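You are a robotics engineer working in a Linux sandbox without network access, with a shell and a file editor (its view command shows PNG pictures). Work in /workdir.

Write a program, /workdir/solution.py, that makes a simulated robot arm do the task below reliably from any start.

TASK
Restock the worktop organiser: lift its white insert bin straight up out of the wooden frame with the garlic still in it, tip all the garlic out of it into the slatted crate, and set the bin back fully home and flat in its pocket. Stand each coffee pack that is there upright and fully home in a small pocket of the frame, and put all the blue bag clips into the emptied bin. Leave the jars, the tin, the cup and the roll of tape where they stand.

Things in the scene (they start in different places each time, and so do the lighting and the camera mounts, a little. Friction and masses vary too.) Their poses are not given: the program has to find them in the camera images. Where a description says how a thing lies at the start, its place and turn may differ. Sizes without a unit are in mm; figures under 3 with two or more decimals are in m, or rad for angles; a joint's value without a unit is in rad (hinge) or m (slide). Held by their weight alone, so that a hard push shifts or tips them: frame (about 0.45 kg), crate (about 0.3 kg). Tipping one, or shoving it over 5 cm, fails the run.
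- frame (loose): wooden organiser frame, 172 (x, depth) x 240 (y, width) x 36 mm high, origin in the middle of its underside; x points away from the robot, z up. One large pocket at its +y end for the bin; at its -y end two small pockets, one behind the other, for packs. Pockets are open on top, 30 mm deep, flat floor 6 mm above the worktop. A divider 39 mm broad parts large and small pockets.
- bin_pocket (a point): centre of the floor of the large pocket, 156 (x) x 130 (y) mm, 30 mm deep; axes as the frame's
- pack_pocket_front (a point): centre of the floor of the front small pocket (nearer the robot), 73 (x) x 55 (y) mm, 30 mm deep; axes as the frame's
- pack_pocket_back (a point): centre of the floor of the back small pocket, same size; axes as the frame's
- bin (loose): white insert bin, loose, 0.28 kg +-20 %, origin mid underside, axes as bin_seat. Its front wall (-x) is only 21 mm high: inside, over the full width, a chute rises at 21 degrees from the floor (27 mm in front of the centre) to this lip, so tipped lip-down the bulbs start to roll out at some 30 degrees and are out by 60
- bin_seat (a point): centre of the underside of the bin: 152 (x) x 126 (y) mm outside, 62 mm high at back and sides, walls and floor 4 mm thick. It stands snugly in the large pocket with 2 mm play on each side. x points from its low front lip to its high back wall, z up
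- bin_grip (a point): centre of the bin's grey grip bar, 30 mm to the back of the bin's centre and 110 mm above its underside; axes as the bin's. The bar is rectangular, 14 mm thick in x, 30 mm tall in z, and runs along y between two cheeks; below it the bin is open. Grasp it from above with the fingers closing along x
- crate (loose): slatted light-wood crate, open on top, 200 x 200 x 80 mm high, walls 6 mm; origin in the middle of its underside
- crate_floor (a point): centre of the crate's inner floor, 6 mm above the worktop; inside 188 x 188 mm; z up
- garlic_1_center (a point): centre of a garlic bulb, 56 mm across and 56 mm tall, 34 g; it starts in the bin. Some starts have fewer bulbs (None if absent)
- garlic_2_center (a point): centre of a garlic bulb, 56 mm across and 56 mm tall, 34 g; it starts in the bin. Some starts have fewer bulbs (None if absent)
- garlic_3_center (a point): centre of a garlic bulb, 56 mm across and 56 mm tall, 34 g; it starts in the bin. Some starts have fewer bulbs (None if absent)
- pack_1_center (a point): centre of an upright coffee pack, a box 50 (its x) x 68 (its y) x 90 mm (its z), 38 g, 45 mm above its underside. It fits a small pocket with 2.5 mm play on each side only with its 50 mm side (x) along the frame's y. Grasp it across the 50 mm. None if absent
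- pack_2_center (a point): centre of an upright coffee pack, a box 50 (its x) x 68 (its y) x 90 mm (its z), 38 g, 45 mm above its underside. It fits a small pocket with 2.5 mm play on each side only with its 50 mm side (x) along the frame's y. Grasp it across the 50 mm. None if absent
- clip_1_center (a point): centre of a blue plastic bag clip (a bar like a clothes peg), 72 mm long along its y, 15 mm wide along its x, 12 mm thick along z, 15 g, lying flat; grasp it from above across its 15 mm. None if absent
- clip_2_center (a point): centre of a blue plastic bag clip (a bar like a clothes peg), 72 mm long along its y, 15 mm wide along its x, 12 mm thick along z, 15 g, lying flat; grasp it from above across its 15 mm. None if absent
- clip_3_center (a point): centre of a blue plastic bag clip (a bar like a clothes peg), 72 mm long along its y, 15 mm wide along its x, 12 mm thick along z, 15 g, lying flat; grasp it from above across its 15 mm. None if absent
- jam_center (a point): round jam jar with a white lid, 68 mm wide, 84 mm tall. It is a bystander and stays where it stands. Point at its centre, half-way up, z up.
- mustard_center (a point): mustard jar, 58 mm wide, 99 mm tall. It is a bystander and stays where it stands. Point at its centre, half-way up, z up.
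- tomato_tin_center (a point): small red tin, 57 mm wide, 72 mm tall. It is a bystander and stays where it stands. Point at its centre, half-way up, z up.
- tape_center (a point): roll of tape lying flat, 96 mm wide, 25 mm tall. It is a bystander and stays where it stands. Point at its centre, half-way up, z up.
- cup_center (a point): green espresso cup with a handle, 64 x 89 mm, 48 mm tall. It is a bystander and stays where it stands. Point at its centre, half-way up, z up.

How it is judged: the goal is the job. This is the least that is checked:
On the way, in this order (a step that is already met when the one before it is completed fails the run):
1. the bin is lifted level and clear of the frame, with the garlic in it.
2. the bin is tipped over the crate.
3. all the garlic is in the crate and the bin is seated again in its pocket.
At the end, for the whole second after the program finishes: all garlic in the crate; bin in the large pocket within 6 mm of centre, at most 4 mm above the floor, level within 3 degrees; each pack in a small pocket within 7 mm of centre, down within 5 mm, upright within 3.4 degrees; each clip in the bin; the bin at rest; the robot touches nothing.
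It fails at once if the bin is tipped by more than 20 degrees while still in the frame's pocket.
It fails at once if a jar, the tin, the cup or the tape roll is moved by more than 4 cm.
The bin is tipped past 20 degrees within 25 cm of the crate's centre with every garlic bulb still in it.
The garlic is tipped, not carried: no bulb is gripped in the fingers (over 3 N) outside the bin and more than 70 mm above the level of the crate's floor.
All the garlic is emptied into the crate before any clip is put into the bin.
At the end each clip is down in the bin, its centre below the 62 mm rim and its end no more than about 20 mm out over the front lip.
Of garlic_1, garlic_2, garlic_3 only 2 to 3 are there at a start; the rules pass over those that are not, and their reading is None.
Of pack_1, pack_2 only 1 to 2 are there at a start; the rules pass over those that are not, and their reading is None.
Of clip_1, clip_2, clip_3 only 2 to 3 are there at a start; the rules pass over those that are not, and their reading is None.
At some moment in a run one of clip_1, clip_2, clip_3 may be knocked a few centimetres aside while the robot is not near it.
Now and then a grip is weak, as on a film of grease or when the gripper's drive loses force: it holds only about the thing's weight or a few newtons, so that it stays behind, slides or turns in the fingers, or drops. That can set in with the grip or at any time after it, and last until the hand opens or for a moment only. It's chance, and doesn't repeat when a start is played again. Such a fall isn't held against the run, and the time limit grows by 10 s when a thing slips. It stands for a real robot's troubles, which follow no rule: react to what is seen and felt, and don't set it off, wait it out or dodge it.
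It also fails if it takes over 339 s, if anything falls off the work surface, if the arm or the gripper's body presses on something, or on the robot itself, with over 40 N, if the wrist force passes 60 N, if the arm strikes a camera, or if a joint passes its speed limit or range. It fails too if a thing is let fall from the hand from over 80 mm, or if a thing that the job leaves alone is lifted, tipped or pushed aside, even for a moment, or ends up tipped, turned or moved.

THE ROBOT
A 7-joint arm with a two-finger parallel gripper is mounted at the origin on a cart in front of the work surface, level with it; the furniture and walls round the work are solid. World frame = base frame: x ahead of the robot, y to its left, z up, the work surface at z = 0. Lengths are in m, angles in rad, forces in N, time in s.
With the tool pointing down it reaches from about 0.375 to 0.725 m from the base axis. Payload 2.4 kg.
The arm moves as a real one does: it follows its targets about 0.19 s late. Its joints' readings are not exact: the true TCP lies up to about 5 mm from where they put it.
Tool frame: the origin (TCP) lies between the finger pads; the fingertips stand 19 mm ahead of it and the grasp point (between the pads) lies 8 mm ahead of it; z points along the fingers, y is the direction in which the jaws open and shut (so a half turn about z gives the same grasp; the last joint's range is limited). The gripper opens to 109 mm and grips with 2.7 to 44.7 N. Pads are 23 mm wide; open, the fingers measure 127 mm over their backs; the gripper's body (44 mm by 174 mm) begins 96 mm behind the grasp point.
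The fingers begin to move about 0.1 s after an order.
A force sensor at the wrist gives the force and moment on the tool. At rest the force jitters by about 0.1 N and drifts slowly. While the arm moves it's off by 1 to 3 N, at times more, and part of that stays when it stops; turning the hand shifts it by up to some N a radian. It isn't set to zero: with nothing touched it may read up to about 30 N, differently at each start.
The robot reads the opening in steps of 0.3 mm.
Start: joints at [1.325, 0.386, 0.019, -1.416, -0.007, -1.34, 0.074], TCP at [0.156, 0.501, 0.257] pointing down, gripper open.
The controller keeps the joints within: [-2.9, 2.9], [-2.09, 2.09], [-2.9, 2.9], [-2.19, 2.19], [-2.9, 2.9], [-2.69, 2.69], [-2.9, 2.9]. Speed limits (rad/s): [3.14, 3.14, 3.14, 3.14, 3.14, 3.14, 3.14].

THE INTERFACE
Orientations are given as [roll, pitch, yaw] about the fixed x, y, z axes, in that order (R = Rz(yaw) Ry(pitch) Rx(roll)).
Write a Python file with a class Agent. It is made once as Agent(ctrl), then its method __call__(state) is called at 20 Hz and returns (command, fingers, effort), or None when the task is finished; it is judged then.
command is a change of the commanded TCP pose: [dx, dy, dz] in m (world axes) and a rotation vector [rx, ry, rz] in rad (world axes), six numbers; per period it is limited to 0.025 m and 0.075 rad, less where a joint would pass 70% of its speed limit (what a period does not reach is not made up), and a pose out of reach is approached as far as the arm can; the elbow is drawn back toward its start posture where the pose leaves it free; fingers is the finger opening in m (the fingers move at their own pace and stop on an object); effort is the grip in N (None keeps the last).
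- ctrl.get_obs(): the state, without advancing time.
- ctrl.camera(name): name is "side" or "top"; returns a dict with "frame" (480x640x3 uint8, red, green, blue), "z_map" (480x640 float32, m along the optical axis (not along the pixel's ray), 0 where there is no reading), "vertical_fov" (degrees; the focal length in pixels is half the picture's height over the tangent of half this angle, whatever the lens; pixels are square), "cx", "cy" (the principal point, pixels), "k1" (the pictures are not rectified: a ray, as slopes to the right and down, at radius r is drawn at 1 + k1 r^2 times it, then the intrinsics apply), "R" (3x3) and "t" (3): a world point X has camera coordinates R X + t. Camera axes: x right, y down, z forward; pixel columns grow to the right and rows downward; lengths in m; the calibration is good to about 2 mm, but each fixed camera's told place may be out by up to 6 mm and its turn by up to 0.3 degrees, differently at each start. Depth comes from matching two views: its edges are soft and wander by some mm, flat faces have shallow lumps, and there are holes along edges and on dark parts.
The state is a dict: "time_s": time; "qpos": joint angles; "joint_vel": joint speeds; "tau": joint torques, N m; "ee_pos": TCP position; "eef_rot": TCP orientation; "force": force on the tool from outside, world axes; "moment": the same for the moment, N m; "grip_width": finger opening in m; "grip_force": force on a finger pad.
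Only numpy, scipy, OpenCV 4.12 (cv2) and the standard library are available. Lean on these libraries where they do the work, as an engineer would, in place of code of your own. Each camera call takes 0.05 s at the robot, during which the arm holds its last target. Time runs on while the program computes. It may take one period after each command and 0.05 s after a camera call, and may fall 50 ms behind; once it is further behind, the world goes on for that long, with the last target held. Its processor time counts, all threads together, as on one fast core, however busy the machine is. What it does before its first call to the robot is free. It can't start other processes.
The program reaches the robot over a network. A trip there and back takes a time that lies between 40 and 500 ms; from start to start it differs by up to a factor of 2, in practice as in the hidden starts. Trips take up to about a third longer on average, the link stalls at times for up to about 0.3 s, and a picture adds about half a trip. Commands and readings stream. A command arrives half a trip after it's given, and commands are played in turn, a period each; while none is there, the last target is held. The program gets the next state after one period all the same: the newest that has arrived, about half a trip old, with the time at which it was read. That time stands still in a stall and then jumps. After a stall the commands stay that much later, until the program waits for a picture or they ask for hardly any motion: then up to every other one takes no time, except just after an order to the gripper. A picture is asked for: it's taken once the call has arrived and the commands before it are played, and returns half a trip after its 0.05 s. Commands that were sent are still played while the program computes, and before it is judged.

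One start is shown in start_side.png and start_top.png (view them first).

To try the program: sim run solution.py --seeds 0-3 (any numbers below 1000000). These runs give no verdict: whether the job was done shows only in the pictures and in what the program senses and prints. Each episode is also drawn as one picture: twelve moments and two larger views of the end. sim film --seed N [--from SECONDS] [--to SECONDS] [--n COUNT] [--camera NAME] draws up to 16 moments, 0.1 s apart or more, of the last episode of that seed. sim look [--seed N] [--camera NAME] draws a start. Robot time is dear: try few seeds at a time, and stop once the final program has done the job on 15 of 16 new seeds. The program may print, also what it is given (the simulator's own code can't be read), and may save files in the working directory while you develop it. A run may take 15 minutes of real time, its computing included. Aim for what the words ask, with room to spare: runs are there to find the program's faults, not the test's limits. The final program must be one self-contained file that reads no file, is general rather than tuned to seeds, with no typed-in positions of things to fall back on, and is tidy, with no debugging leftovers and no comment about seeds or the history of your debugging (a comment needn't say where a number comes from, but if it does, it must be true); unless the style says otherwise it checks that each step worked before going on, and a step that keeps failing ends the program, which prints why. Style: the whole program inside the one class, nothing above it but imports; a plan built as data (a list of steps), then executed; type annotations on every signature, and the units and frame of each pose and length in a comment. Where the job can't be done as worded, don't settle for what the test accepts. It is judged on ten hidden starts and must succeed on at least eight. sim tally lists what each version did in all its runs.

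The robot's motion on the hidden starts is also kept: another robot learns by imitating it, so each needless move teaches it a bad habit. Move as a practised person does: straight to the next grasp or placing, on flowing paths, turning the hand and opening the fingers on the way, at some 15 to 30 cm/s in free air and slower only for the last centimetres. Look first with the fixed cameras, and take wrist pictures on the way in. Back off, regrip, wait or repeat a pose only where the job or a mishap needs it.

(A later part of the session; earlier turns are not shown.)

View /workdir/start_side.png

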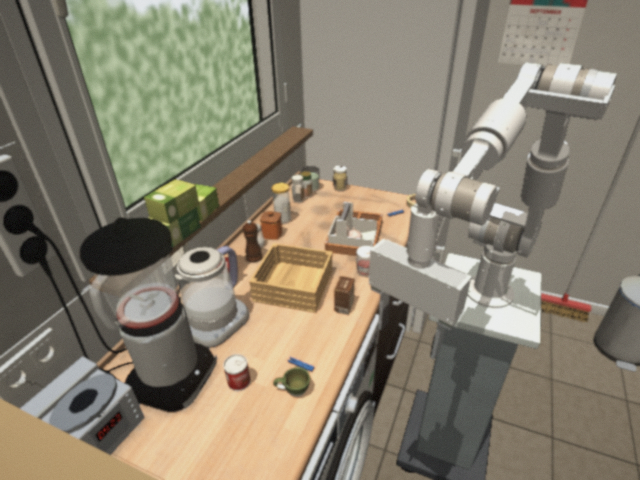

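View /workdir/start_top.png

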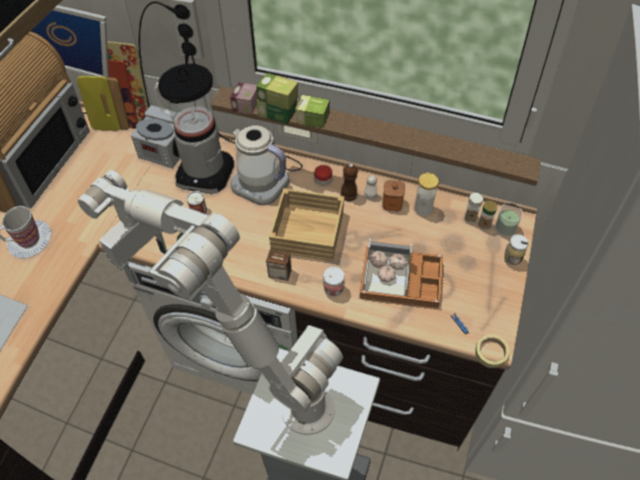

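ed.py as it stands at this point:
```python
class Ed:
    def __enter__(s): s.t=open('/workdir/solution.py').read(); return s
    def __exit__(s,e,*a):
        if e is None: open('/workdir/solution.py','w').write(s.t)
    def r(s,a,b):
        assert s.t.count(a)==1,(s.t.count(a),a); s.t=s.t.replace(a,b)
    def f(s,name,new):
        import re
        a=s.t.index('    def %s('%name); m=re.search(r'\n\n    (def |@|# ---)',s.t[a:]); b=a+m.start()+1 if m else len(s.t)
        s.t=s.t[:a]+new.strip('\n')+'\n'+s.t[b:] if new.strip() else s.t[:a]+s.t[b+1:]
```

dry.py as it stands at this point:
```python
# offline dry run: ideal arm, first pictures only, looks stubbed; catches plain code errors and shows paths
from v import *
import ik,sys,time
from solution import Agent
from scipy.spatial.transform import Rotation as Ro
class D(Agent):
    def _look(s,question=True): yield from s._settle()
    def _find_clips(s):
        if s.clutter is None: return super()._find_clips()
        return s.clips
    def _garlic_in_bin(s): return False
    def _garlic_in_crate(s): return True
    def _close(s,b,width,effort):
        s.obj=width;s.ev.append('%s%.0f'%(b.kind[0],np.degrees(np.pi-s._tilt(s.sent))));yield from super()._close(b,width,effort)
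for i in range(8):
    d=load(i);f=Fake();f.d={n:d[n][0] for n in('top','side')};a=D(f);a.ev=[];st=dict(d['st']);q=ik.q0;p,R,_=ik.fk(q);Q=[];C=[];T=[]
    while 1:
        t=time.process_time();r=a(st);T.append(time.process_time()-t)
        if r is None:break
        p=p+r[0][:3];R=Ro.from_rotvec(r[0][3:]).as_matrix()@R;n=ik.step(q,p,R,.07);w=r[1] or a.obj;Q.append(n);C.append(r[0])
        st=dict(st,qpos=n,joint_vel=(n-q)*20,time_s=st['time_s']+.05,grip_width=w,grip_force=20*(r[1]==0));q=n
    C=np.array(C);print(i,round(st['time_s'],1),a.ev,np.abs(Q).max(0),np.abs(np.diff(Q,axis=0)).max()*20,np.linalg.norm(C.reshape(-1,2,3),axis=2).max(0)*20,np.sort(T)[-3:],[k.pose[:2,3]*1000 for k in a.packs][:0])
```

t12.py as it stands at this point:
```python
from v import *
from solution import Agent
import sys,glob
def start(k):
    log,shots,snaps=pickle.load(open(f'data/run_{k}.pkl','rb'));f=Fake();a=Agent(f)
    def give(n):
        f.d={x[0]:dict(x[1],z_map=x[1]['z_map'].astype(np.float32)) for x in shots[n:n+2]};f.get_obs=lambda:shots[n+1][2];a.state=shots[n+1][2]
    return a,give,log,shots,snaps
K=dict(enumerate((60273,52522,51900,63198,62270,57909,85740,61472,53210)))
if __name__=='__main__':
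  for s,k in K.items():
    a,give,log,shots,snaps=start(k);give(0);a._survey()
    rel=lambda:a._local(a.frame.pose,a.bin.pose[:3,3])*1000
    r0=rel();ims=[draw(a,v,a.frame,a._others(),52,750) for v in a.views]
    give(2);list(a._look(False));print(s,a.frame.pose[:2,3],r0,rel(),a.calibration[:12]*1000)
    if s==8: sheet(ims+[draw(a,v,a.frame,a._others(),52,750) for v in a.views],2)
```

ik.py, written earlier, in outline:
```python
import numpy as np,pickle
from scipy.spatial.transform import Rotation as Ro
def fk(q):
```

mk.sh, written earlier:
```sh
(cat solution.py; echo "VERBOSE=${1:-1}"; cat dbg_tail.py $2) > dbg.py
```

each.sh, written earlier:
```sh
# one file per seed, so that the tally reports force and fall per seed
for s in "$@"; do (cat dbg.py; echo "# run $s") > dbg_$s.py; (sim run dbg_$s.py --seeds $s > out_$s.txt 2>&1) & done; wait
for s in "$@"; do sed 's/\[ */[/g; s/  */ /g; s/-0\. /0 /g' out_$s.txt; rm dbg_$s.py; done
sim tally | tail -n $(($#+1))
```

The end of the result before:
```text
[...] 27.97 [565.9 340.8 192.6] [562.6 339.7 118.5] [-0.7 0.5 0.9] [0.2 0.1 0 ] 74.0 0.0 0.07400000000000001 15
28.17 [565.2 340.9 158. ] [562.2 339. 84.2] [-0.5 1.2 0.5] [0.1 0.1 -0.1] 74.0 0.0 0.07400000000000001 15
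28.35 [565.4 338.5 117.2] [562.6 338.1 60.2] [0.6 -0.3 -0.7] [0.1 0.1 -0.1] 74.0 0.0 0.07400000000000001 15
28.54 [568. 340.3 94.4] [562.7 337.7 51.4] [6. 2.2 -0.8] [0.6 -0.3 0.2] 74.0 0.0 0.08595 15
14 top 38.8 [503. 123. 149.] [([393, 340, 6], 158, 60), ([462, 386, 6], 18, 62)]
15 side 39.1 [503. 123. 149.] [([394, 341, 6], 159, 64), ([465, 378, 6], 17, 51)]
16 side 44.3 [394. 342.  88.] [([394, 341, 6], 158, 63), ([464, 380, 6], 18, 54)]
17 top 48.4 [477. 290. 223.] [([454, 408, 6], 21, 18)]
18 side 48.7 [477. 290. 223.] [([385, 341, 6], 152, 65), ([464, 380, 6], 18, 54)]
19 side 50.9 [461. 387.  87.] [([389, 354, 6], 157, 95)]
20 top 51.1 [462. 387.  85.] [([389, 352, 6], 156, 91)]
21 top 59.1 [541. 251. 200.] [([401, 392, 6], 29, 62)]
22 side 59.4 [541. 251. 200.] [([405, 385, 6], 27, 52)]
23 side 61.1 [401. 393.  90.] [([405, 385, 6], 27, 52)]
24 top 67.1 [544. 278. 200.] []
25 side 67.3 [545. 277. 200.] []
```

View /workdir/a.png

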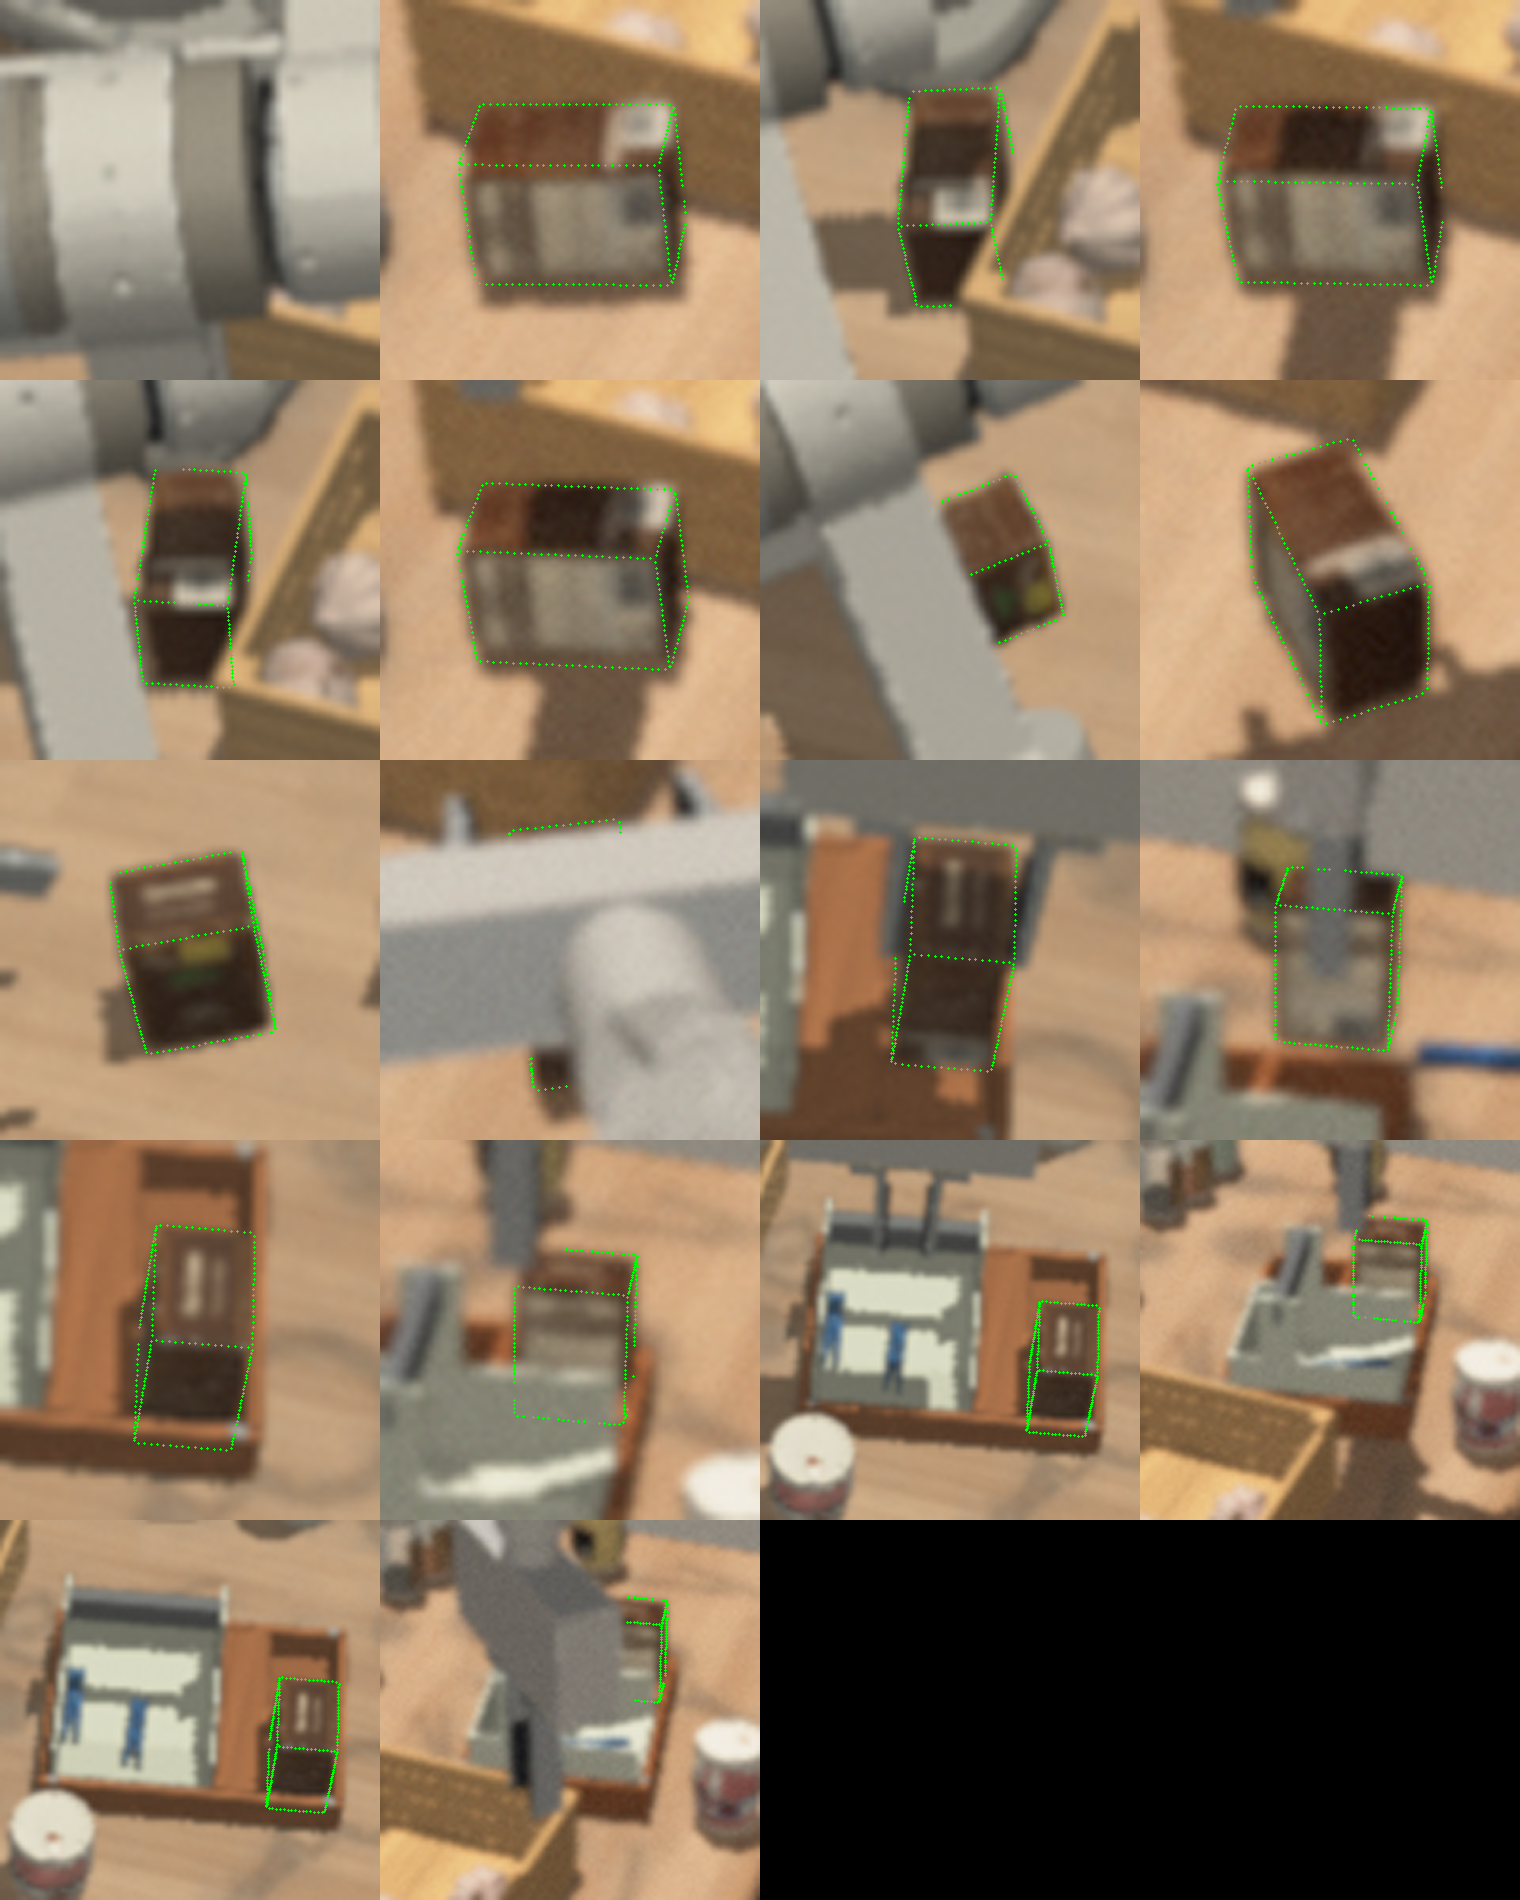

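```bash
cd /workdir && cat > e12.py <<'EOF'
from ed import Ed
with Ed() as e:
    a=e.t.index("    # The lip dips");b=e.t.index("\n    CAMERAS")
    e.t=e.t[:a]+'''    # The lip dips into the crate, so that the garlic does not fall far; the last stage lifts it out again.
    POUR = ((0.1, 0.12, 0.13), (0.35, 0.097, 0.09), (0.62, 0.092, 0.056), (0.87, 0.075, 0.05), (1.1, 0.058, 0.054),
            (0.8, 0.065, 0.11))
'''+e.t[b:]
    e.f('_pour','''
    def _pour(self) -> Generator:
        """Lift the bin straight out, carry it to the crate and tip it; a grip that feels weak is taken afresh."""
        bearing = np.arctan2(self.crate.pose[1, 3], self.crate.pose[0, 3])
        # Tipping toward the base would straighten the wrist into a singularity, so the bin pours sideways.
        arcs = [self._pour_arc(bearing - np.radians(turn)) for turn in (72, 80, 88, 96, 64)]
        outline, heights = np.vstack([self._outline(), self.WRIST]), self._obstacles(0.02, without=self.crate)
        first, *tipping, last = arcs[np.argmin([self._intrusion(heights, arc, outline).clip(0).sum() for arc in arcs])]
        out = self._pose((0, 0, self.POCKET_DEPTH)) @ self.sent_true
        route, weak = self._route(out, first, depart=0.05, approach=0.0), 0
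        for command in self._follow([(out, self.NEAR)] + route + [(pose, 0.18) for pose in tipping]):
            yield command
            weak += self.state["grip_force"] < 0.3 * self.effort
            if weak > 3 and self._tilt(self.sent @ self.grip) < 0.2:
                yield from self._seat_bin()
                raise RuntimeError("the grip was too weak to tip the bin")
        yield from self._look()
        if self._garlic_in_bin():
            raise RuntimeError("garlic is still in the bin")
        self.poured, self.way_back = True, [last]
''')
    e.r('''        if self._garlic_in_bin():
            self.poured = False''','''        if self.poured and self._garlic_in_bin():
            self.poured = False''')
    e.r('"""Level the bin, bring it back and, if it is empty, lower it into its pocket."""','"""Bring the bin back, levelling it on the way, and lower it into its pocket."""')
    e.r("TCP poses that level the bin after pouring","TCP poses that lead the bin out of the crate")
    e.r('''    def _arc(self, stages: Sequence[Sequence[float]], heading: float) -> np.ndarray:
        """TCP poses for stages as in POUR, with the held bin's x axis at a heading (rad, world)."""''','''    def _pour_arc(self, heading: float) -> np.ndarray:
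        """TCP poses for the stages of the pour, with the held bin's x axis at a heading (rad, world)."""''')
    e.r("for tilt, lead, height in stages","for tilt, lead, height in self.POUR")
    # no leaning grasps
    a=e.t.index("    # Grasps: TCP");b=e.t.index("    ATTEMPTS")
    e.t=e.t[:a]+'''    # Grasps (m): the TCP's height over the thing's centre, then the width gripped and the largest sideways shift,
    # first across the narrow side and then, for tight spots, across the long one.
    GRASPS = {"pack": (0.027, (0.05, 0.012), (0.068, 0.006)), "clip": (0.018, (0.015, 0.024), (0.072, 0.009))}
'''+e.t[b:]
    e.r("height, leans, *ways =","height, *ways =")
    e.r("for way, lean, slack, share in itertools.product((0, 1), leans,","for way, slack, share in itertools.product((0, 1),")
    e.r('''            pose = (body.pose @ self._pose(turn=(0, 0, way * np.pi / 2))
                    @ self._from_above((0, share * shift, height), (lean, 0, 0)))
''','''            pose = body.pose @ self._pose(turn=(0, 0, way * np.pi / 2)) @ self._from_above((0, share * shift, height))
''')
    e.r("(way / 2 + abs(lean)) * self.ROOM","way * self.ROOM / 2")
    e.f('_from_above','''
    def _from_above(self, point: Sequence[float]) -> np.ndarray:
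        """TCP pose in a thing's frame: at a point (m), pointing down, with the jaws along x."""
        return self._pose(point, np.array([1, 1, 0]) * np.pi / np.sqrt(2))
''')
    # walls
    e.r('''        known = sum(map(self._relief''','''        walls = (heights > 0.35) & (self.cell_centres[..., 1] < 0)  # they go on upward, and outward to the right
        heights[np.logical_or.accumulate(walls[:, ::-1], axis=1)[:, ::-1]] = 1.0
        known = sum(map(self._relief''')
    e.r("self._intrusion(self._obstacles(0.015), line, self._outline()).max(1)","self._intrusion(heights * (heights < 1.0), line, self._outline()).max(1)")
    e.r('''        needed = line''','''        heights = self._obstacles(0.015)  # a wall is passed by, not over
        needed = line''')
    # regrasp
    e.r("itertools.product((0, 1), (1, -1), np.radians((0, 30","itertools.product(range(3), (1, -1), np.radians((0, 30")
    e.r("(0.05, 0.068)[axis]","(0.05, 0.068, 0.09)[axis]")
    e.r('''            overlap = self._intrusion(heights, tools, np.vstack([self._hand(width + 0.024).points, self.WRIST]))
            strain = 10 * overlap.clip(0).sum(1) + 1000 * ~self._comfortable(tools)
''','''            strain = 40 * self._intrusion(heights, tools, self._hand(width + 0.019).points).clip(0).sum(1)
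''')
    e.r('''            for share in np.linspace(0, 1, 5):
                between = start + share * (ends - start)
''','''            for share in np.linspace(0, 1, 7):
                between = start + share * (ends - start)
                poses = self._poses(between)
''')
    e.r('''                costs += 1000 * (twisted | ~self._comfortable(self._poses(between)))
''','''                grazing = self._intrusion(padded, poses, np.array(self.WRIST)).max(1) > 0
                costs += 100 * (twisted | grazing | ~self._comfortable(poses))
''')
    e.r("heights, choices = self._obstacles(0.005, without=pack), []","heights, padded, choices = self._obstacles(0.005, without=pack), self._obstacles(0.04, without=pack), []")
    e.r("if min(choices)[0] >= 1000:","if min(choices)[0] >= 100:")
    e.r("opening=width + 0.024)","opening=width + 0.019)")
    e.r("self._release(self.held_width + 0.024)","self._release(self.held_width + 0.019)")
    e.r("self.held.pose, self.held.freedom = place, self.STANDING","self.held.pose, self.held.freedom = place, self._lying_flat(place)")
    e.r("[(pose, self.LOOSE, (0.015, 0.015, 0)) for pose","[(pose, self._lying_flat(pose), (0.015, 0.015, 0)) for pose")
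    e.r("(1.08 if body.freedom == self.SEATED else 1)","(1 if body.freedom == self.LOOSE else 1.08)")
    e.r("            elif not body.lost:\n","            elif body.freedom == self.STANDING and not body.lost:\n")
    e.f('_plausibility','''
    def _lying_flat(self, pose: np.ndarray) -> tuple[float, ...]:
        """Freedom, as STANDING, of a box at a pose flat on any of its faces."""
        return tuple(np.roll(np.reshape(self.STANDING, (2, 3)), np.abs(pose[2, :3]).argmax() + 1, axis=1).ravel())

    def _plausibility(self, body: Record, others: Sequence[Record]) -> float:
        """How well edges and depth together bear out a body's pose, 0..1; less if it is sunk into the worktop."""
        sunk = max(0.0, -self._apply(body.pose, body.points)[:, 2].min())
        return (self._search(self.views, body, body.pose[None], others) * self._depth_agreement(body, others)
                / (1 + (sunk / 0.015) ** 2))
''')
EOF
python3 e12.py; cat >> x_drop.py <<'EOF'
DROPS={57909:dict(pack=1.6),62270:dict(bin=3.8),64334:dict(),85740:dict(bin=5.8)}
Drp=Agent
class Agent(Drp):
    ATTEMPTS=4
    def tweak(s,r):
        r=super().tweak(r)
        if int(abs(s.ctrl.shots[0][1]['t'][0])*1e6)==64334 and s.held is s.bin:
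            s.first=getattr(s,'first',s.bin_origin)
            if s.first is s.bin_origin: return r[0],r[1],2.7
        return r
    def _plan(s):
        P=[p for p in super()._plan() if 'clip' not in p.name and 'withdraw' not in p.name]
        return P if int(abs(s.ctrl.shots[0][1]['t'][0])*1e6)==57909 else [p for p in P if 'pack' not in p.name]
EOF
sh mk.sh 0 x_drop.py; OMP_NUM_THREADS=1 python3 dry.py | grep -v Done && sh each.sh 5 4 9 6
```

```text
unused {'note'}
0 32.9 ['b0', 'p0', 'c0', 'c0'] [1.32 1.01 0.79 1.76 0.57 1.45 1.71] 1.3897466780690504 [0.28 1.25] [0.01 0.01 0.27] []
1 32.9 ['b0', 'p0', 'c0', 'c0'] [1.32 0.93 0.65 1.8  0.69 1.34 1.81] 2.60278095329713 [0.28 1.25] [0.01 0.01 0.25] []
2 46.2 ['b0', 'p0', 'p0', 'c0', 'c0', 'c0'] [1.42 0.99 0.96 1.89 0.75 1.4  1.88] 1.537108151304436 [0.28 1.25] [0.01 0.01 0.28] []
3 50.9 ['b0', 'p0', 'p0', 'c0', 'c0', 'c0'] [1.32 0.98 0.68 1.77 0.65 1.47 1.8 ] 2.537109114771907 [0.28 1.25] [0.01 0.01 0.28] []
4 48.3 ['b0', 'p0', 'p0', 'c0', 'c0', 'c0'] [1.32 0.99 0.81 1.94 0.56 1.56 1.54] 1.5417329808336078 [0.28 1.25] [0.01 0.01 0.28] []
5 38.7 ['b0', 'p0', 'c0', 'c0', 'c0'] [1.32 0.91 0.66 1.8  0.69 1.34 2.04] 2.7474115137434185 [0.28 1.25] [0.01 0.01 0.27] []
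6 45.5 ['b0', 'p0', 'p0', 'c0', 'c0'] [1.32 1.05 0.77 1.94 0.55 1.6  1.66] 1.436627984413975 [0.28 1.25] [0.01 0.01 0.28] []
7 49.9 ['b0', 'p0', 'p0', 'c0', 'c0', 'c0'] [1.32 0.88 0.73 1.92 0.69 1.39 1.66] 2.909978597667049 [0.28 1.25] [0.01 0.01 0.28] []
seed 5: ran (27.32 s, 1.42 s of it while the program computed)
 peaks (forces smoothed over 0.04 s; joint_speed as a share of its limit): {'wrist_N': 8.8, 'joint_speed': 0.73}
 printed:
 survey 0.30 frame[499.4 -124.9 0. ][0 0. -5.]s0.75 crate[536.6 188.5 0. ][0. 0. -10.4]s0.68 pack[421.2 -378.7 45. ][0 0. 164.9]s0.79 3 clips
 insert bin True track [0.2 0. ] w 13.8 F [1. 0.9 0.9]
 DROP pack 23.1167 [450.7 -208.3 148.6]
 weak 23.4 pack 0.0
 24.0 s: 'seat a pack' failed: the pack slipped out of the fingers
 RELOCATE pack*[-41.1 -82.7 122.1][0. 0.1 90. ]s0.79 -> pack*[-44.6 -84.9 51. ][0. 0. 90.7]s0.63 False ([0.3, np.float64(0.31), 0.31, 0.32, 0.42], 597) 0.43
 Done: garlic in the crate, bin seated, 1 pack(s) seated, 0 of 3 clips laid in the bin and none seen outside it.
 log 57909
seed 5 drawn, picture: /workdir/pics/film_49_5.png
1 run
seed 4: ran (18.07 s, 0.82 s of it while the program computed)
 peaks (forces smoothed over 0.04 s; joint_speed as a share of its limit): {'wrist_N': 4.74, 'joint_speed': 0.34}
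 printed:
 survey 0.36 frame[616.6 184.8 0. ][0. 0. -9.7]s0.78 crate[552.5 -146.9 0 ][0. 0 -7.]s0.74 pack[443.4 -407. 45. ][0. 0. 94.5]s0.73 pack[448.6 258.3 45. ][0 0. 29.4]s0.65 3 clips
 DROP bin 9.4833 [556.8 -143.4 186.5]
 weak 9.7833 bin 0.7096237789664883
 insert bin True track [0.1 0 ] w 13.8 F [0.9 1. 1.3]
 Done: garlic in the crate, bin seated, 2 pack(s) seated, 0 of 3 clips laid in the bin and none seen outside it.
 log 62270
seed 4 drawn, picture: /workdir/pics/film_48_4.png
1 run
seed 9: ran (30.04 s, 1.28 s of it while the program computed)
 peaks (forces smoothed over 0.04 s; joint_speed as a share of its limit): {'wrist_N': 4.98, 'joint_speed': 0.72}
 printed:
 survey 0.33 frame[603. -145.8 0. ][0. 0. 6.5]s0.62 crate[541. 194.3 0 ][0 0 10.]s0.69 pack[357.7 293.9 45. ][0. 0. 59.]s0.82 pack[401.2 -359.9 45. ][0. 0. 47.2]s0.77 2 clips
 weak 6.7083 bin 2.6972899585962296
 insert bin True track [0.1 0 ] w 14.0 F [0.7 0.7 1.2]
 11.2 s: 'pour the garlic' failed: the grip was too weak to tip the bin
 insert bin True track [0.5 0 ] w 13.8 F [0.9 1.8 1.6]
 Done: garlic in the crate, bin seated, 2 pack(s) seated, 0 of 2 clips laid in the bin and none seen outside it.
 log 64334
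seed 9 drawn, picture: /workdir/pics/film_51_9.png
1 run
seed 6: ran (25.52 s, 1.82 s of it while the program computed)
 peaks (forces smoothed over 0.04 s; joint_speed as a share of its limit): {'wrist_N': 5.44, 'joint_speed': 0.32}
 printed:
 survey 0.34 frame[595.9 137.3 0. ][0 0. -2.8]s0.68 crate[597.5 -228.7 0 ][0. 0. -3.8]s0.70 pack[460.6 369.7 45. ][0. 0. 84.]s0.79 pack[512.2 -454.9 45. ][0 0 146.]s0.73 2 clips
 DROP bin 12.3917 [620.1 57.4 255. ]
 weak 12.7667 bin 0.1827433006837964
 13.3 s: 'seat the bin' failed: the bin slipped out of the fingers
 RELOCATE bin*[1.2 29.5 140.8][-0.6 -2.1 -3.5]s0.78 -> bin*[24.4 -66.6 36.4][0.1 0.1 -19.1]s0.77 False ([0.42, 0.42, 0.41, 0.41, 0.41], 2719) 0.66
 insert bin True track [0.2 0.1] w 13.8 F [1.4 1.2 1.3]
 Done: garlic in the crate, bin seated, 2 pack(s) seated, 0 of 2 clips laid in the bin and none seen outside it.
 log 85740
seed 6 drawn, picture: /workdir/pics/film_50_6.png
1 run
version 26, dbg_4.py: 1 runs, on seeds 4; peak wrist force 5 N, highest fall 51 mm, largest shift of a thing to be left alone 0 mm
version 27, dbg_9.py: 1 runs, on seeds 9; peak wrist force 5 N, highest fall 52 mm, largest shift of a thing to be left alone 0 mm
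version 28, dbg_6.py: 1 runs, on seeds 6; peak wrist force 5 N, highest fall 65 mm, largest shift of a thing to be left alone 0 mm
version 29, dbg_5.py: 1 runs, on seeds 5; peak wrist force 9 N, highest fall 50 mm, largest shift of a thing to be left alone 0 mm
The program as it stands hasn't run.
```

```bash
cd /workdir && cat > e13.py <<'EOF'
from ed import Ed
with Ed() as e:
    e.r("the last stage lifts it out again.","the last two stages lift it out again.")
    e.r("(0.8, 0.065, 0.11))","(0.85, 0.065, 0.105), (0.15, 0.115, 0.135))")
    e.r("        first, *tipping, last = arcs[np.argmin([self._intrusion(heights, arc, outline).clip(0).sum() for arc in arcs])]","        arc = arcs[np.argmin([self._intrusion(heights, arc, outline).clip(0).sum() for arc in arcs])]")
    e.r("self._route(out, first,","self._route(out, arc[0],");e.r("for pose in tipping]","for pose in arc[1:-2]]");e.r("True, [last]","True, list(arc[-2:])")
EOF
python3 e13.py; sh mk.sh 0;OMP_NUM_THREADS=1 python3 dry.py | grep -v Done
cat > dry2.py <<'EOF'
from t12 import *
import ik,time,copy
from scipy.spatial.transform import Rotation as Ro
K.update({9:64334,10:58958,11:67959})
class D(Agent):
    def _look(s,question=True): yield from s._settle()
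    def _close(s,b,width,effort):
        s.obj=width;s.ev.append('%.0f/%.0f'%(width*1000,np.degrees(np.pi-s._tilt(s.sent))));yield from super()._close(b,width,effort)
rng=np.random.default_rng(0)
for i,k in K.items():
    a,give,log,shots,snaps=start(k);give(0);a._survey();a.__class__=D;st0=a.state;P=a.packs[0];home=P.pose;sent=a.sent
    print(i,'wall',a.cell_centres[40][a.clutter[40]>=1][:,1].max())
    for pose in(a.frame.pose@a._pose((-.0406,-.0728,.0553),Ro.from_euler('xyz',(0,52,91),True).as_rotvec()),a._pose((*home[:2,3],.025),(0,0,rng.uniform(0,6.3)))@a._pose(turn=(0,np.pi/2,0)),a.frame.pose@a._pose((0,-.165,.025),(0,0,rng.choice([0,np.pi])))@a._pose(turn=(0,np.pi/2,0))):
        P.pose=pose;a.ev=[];a.sent=sent;a.held=None;a.state=st=dict(st0);q=ik.q0;p,R,_=ik.fk(q);Q=[q];W=[(0,0,0)];T=[];g=a._stand_up(P)
        try:
          while 1:
            t=time.process_time();r=next(g,None);T.append(time.process_time()-t)
            if r is None:break
            p=p+r[0][:3];R=Ro.from_rotvec(r[0][3:]).as_matrix()@R;n=ik.step(q,p,R,.07);w=r[1] or a.obj;Q.append(n);W.append(p-.32*R[:,2])
            a.state=st=dict(st,qpos=n,joint_vel=(n-q)*20,time_s=st['time_s']+.05,grip_width=w,grip_force=20*(r[1]==0));q=n
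        except RuntimeError as e: a.ev.append(str(e))
        print('  ',a.ev,np.abs(Q).max(0),'%.1f'%(np.abs(np.diff(Q+[q],axis=0)).max()*20),'wrist y %.2f x %.2f z %.2f'%(np.min(W,0)[1],np.max(W,0)[0],np.max(W,0)[2]),'%.2f'%max(T+[0]))
EOF
OMP_NUM_THREADS=1 python3 dry2.py
```

```text
unused {'note'}
0 33.3 ['b0', 'p0', 'c0', 'c0'] [1.32 1.01 0.79 1.76 0.57 1.4  1.71] 1.389746477091851 [0.28 1.25] [0.01 0.01 0.29] []
1 33.1 ['b0', 'p0', 'c0', 'c0'] [1.32 0.93 0.65 1.8  0.69 1.34 1.81] 1.7333428931216588 [0.28 1.25] [0.01 0.01 0.25] []
2 46.7 ['b0', 'p0', 'p0', 'c0', 'c0', 'c0'] [1.42 0.99 0.96 1.89 0.75 1.36 1.88] 1.5371081513056994 [0.28 1.25] [0.01 0.01 0.32] []
3 51.1 ['b0', 'p0', 'p0', 'c0', 'c0', 'c0'] [1.32 0.98 0.68 1.77 0.65 1.47 1.8 ] 1.7278056992812396 [0.28 1.25] [0.01 0.01 0.28] []
4 48.8 ['b0', 'p0', 'p0', 'c0', 'c0', 'c0'] [1.32 0.99 0.81 1.94 0.56 1.51 1.54] 1.541732983598152 [0.28 1.25] [0.01 0.01 0.28] []
5 39.0 ['b0', 'p0', 'c0', 'c0', 'c0'] [1.32 0.91 0.66 1.8  0.69 1.34 2.04] 1.6108056557406303 [0.28 1.25] [0.01 0.01 0.26] []
6 46.0 ['b0', 'p0', 'p0', 'c0', 'c0'] [1.32 1.05 0.77 1.94 0.55 1.6  1.66] 1.4366219500626798 [0.28 1.25] [0.01 0.01 0.27] []
7 50.1 ['b0', 'p0', 'p0', 'c0', 'c0', 'c0'] [1.32 0.88 0.73 1.92 0.69 1.35 1.66] 1.7983085255480624 [0.28 1.25] [0.01 0.01 0.29] []
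0 wall -0.5425
   ['68/30'] [1.32 0.79 0.24 1.77 0.55 1.53 2.17] 1.2 wrist y -0.38 x 0.54 z 0.58 0.12
   ['68/0', '68/0', 'the pack is still not upright'] [1.32 0.74 0.49 1.97 0.18 1.34 1.6 ] 0.9 wrist y -0.38 x 0.49 z 0.58 0.13
   ['90/0', '68/0', 'the pack is still not upright'] [1.32 0.83 0.75 1.77 0.62 1.34 1.6 ] 1.3 wrist y -0.33 x 0.52 z 0.58 0.13
1 wall -0.5425
   ['68/0'] [1.32 0.9  0.68 1.9  0.99 1.54 1.08] 0.7 wrist y -0.16 x 0.61 z 0.58 0.12
   ['68/0', '68/30'] [1.44 0.94 0.55 1.78 1.03 1.39 1.87] 1.8 wrist y 0.00 x 0.54 z 0.58 0.12
   ['90/0', '68/30'] [1.32 0.9  0.63 1.87 1.56 1.48 2.58] 1.5 wrist y -0.38 x 0.61 z 0.58 0.12
2 wall -0.5375
   ['68/0'] [1.32 0.84 0.76 1.7  0.93 1.69 1.55] 1.2 wrist y -0.04 x 0.56 z 0.58 0.13
   ['68/45'] [1.32 1.28 1.09 1.78 0.45 1.84 2.04] 1.4 wrist y -0.35 x 0.67 z 0.58 0.12
   ['68/30'] [1.32 1.4  1.15 1.7  0.32 1.79 2.09] 1.2 wrist y -0.15 x 0.72 z 0.58 0.12
3 wall -0.5375
   ['68/0'] [1.32 1.11 0.66 1.89 0.46 2.16 0.81] 1.2 wrist y -0.36 x 0.69 z 0.58 0.13
   ['68/0', '68/45'] [1.32 1.3  1.22 2.12 0.52 2.12 1.69] 1.6 wrist y -0.37 x 0.69 z 0.58 0.13
   ['90/0', '68/0', 'the pack is still not upright'] [1.32 0.96 0.63 1.9  0.42 1.34 1.63] 1.5 wrist y -0.35 x 0.56 z 0.58 0.13
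4 wall -0.5425
   ['68/0'] [1.32 0.84 0.68 1.89 1.73 1.34 2.43] 0.9 wrist y -0.40 x 0.57 z 0.58 0.13
   ['68/30', '68/30', 'the pack is still not upright'] [1.32 0.93 0.45 1.94 0.38 1.34 1.17] 0.7 wrist y -0.31 x 0.58 z 0.58 0.13
   ['90/0', '68/0', 'the pack is still not upright'] [1.32 0.89 0.67 1.68 0.56 1.34 1.55] 1.3 wrist y -0.33 x 0.58 z 0.58 0.13
5 wall -0.5375
   ['68/0'] [1.32 0.81 0.75 1.94 1.   1.62 0.94] 0.7 wrist y -0.18 x 0.54 z 0.58 0.12
   ['68/0', '68/0', 'the pack is still not upright'] [1.32 0.73 0.64 2.08 0.25 1.34 1.64] 1.1 wrist y -0.38 x 0.41 z 0.58 0.12
   ['90/0', '68/0', 'the pack is still not upright'] [1.32 0.84 0.71 1.98 0.53 1.34 1.57] 1.2 wrist y -0.38 x 0.48 z 0.58 0.13
6 wall -0.5375
   ['68/0'] [1.32 0.67 0.14 1.98 1.08 1.35 2.55] 1.5 wrist y -0.14 x 0.55 z 0.58 0.12
   ['68/30', '68/30'] [1.48 1.38 0.86 1.76 0.69 1.71 2.06] 1.2 wrist y 0.00 x 0.58 z 0.58 0.13
   ['90/0', '68/45'] [1.32 0.95 0.61 1.75 0.65 1.66 2.02] 2.0 wrist y -0.03 x 0.63 z 0.58 0.12
7 wall -0.5375
   ['68/30'] [1.32 1.   0.94 2.07 1.   1.34 1.37] 0.8 wrist y -0.37 x 0.53 z 0.58 0.12
   ['68/45'] [1.32 1.28 1.13 1.81 0.42 1.81 1.59] 1.4 wrist y -0.36 x 0.65 z 0.58 0.12
   ['90/0', '68/0', 'the pack is still not upright'] [1.32 0.94 0.66 1.93 0.46 1.34 1.59] 1.3 wrist y -0.38 x 0.53 z 0.58 0.12
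8 wall -0.5425
   ['68/0'] [1.32 0.85 0.27 1.77 0.64 1.66 2.36] 1.5 wrist y -0.39 x 0.51 z 0.58 0.12
   ['68/0', '68/45'] [1.32 0.84 0.72 2.1  0.81 1.34 2.29] 2.5 wrist y -0.35 x 0.53 z 0.58 0.13
   ['90/0', '68/45'] [1.32 1.24 1.07 1.78 0.93 1.63 1.63] 1.1 wrist y -0.35 x 0.62 z 0.58 0.13
9 wall -0.5375
   ['68/0'] [1.32 0.92 0.61 1.83 0.95 1.59 1.04] 0.6 wrist y -0.21 x 0.64 z 0.58 0.13
   ['68/30', '68/30'] [1.32 1.01 0.41 1.9  0.61 1.61 2.29] 1.7 wrist y -0.35 x 0.60 z 0.58 0.13
   ['90/0', '68/45'] [1.32 1.28 1.14 1.81 1.11 1.58 1.72] 1.5 wrist y -0.39 x 0.63 z 0.58 0.13
10 wall -0.5425
   ['68/0'] [1.32 0.72 0.23 1.8  1.07 1.34 2.31] 1.0 wrist y -0.04 x 0.52 z 0.58 0.12
   ['90/0', '68/30'] [1.32 0.9  0.71 1.68 0.69 1.41 2.15] 1.2 wrist y 0.00 x 0.58 z 0.58 0.13
   ['90/0', '68/30'] [1.32 1.08 0.46 1.85 0.8  1.61 1.85] 1.6 wrist y -0.12 x 0.64 z 0.58 0.12
11 wall -0.5325
   ['68/0'] [1.32 0.67 0.2  1.98 1.34 1.34 2.5 ] 1.3 wrist y 0.00 x 0.50 z 0.58 0.12
   ['68/0', '68/45'] [1.32 0.84 0.61 1.83 0.73 1.66 2.16] 1.4 wrist y 0.00 x 0.52 z 0.58 0.12
   ['90/30', '68/45'] [1.32 0.94 0.49 1.83 0.73 1.93 2.16] 1.4 wrist y 0.00 x 0.55 z 0.58 0.13
```

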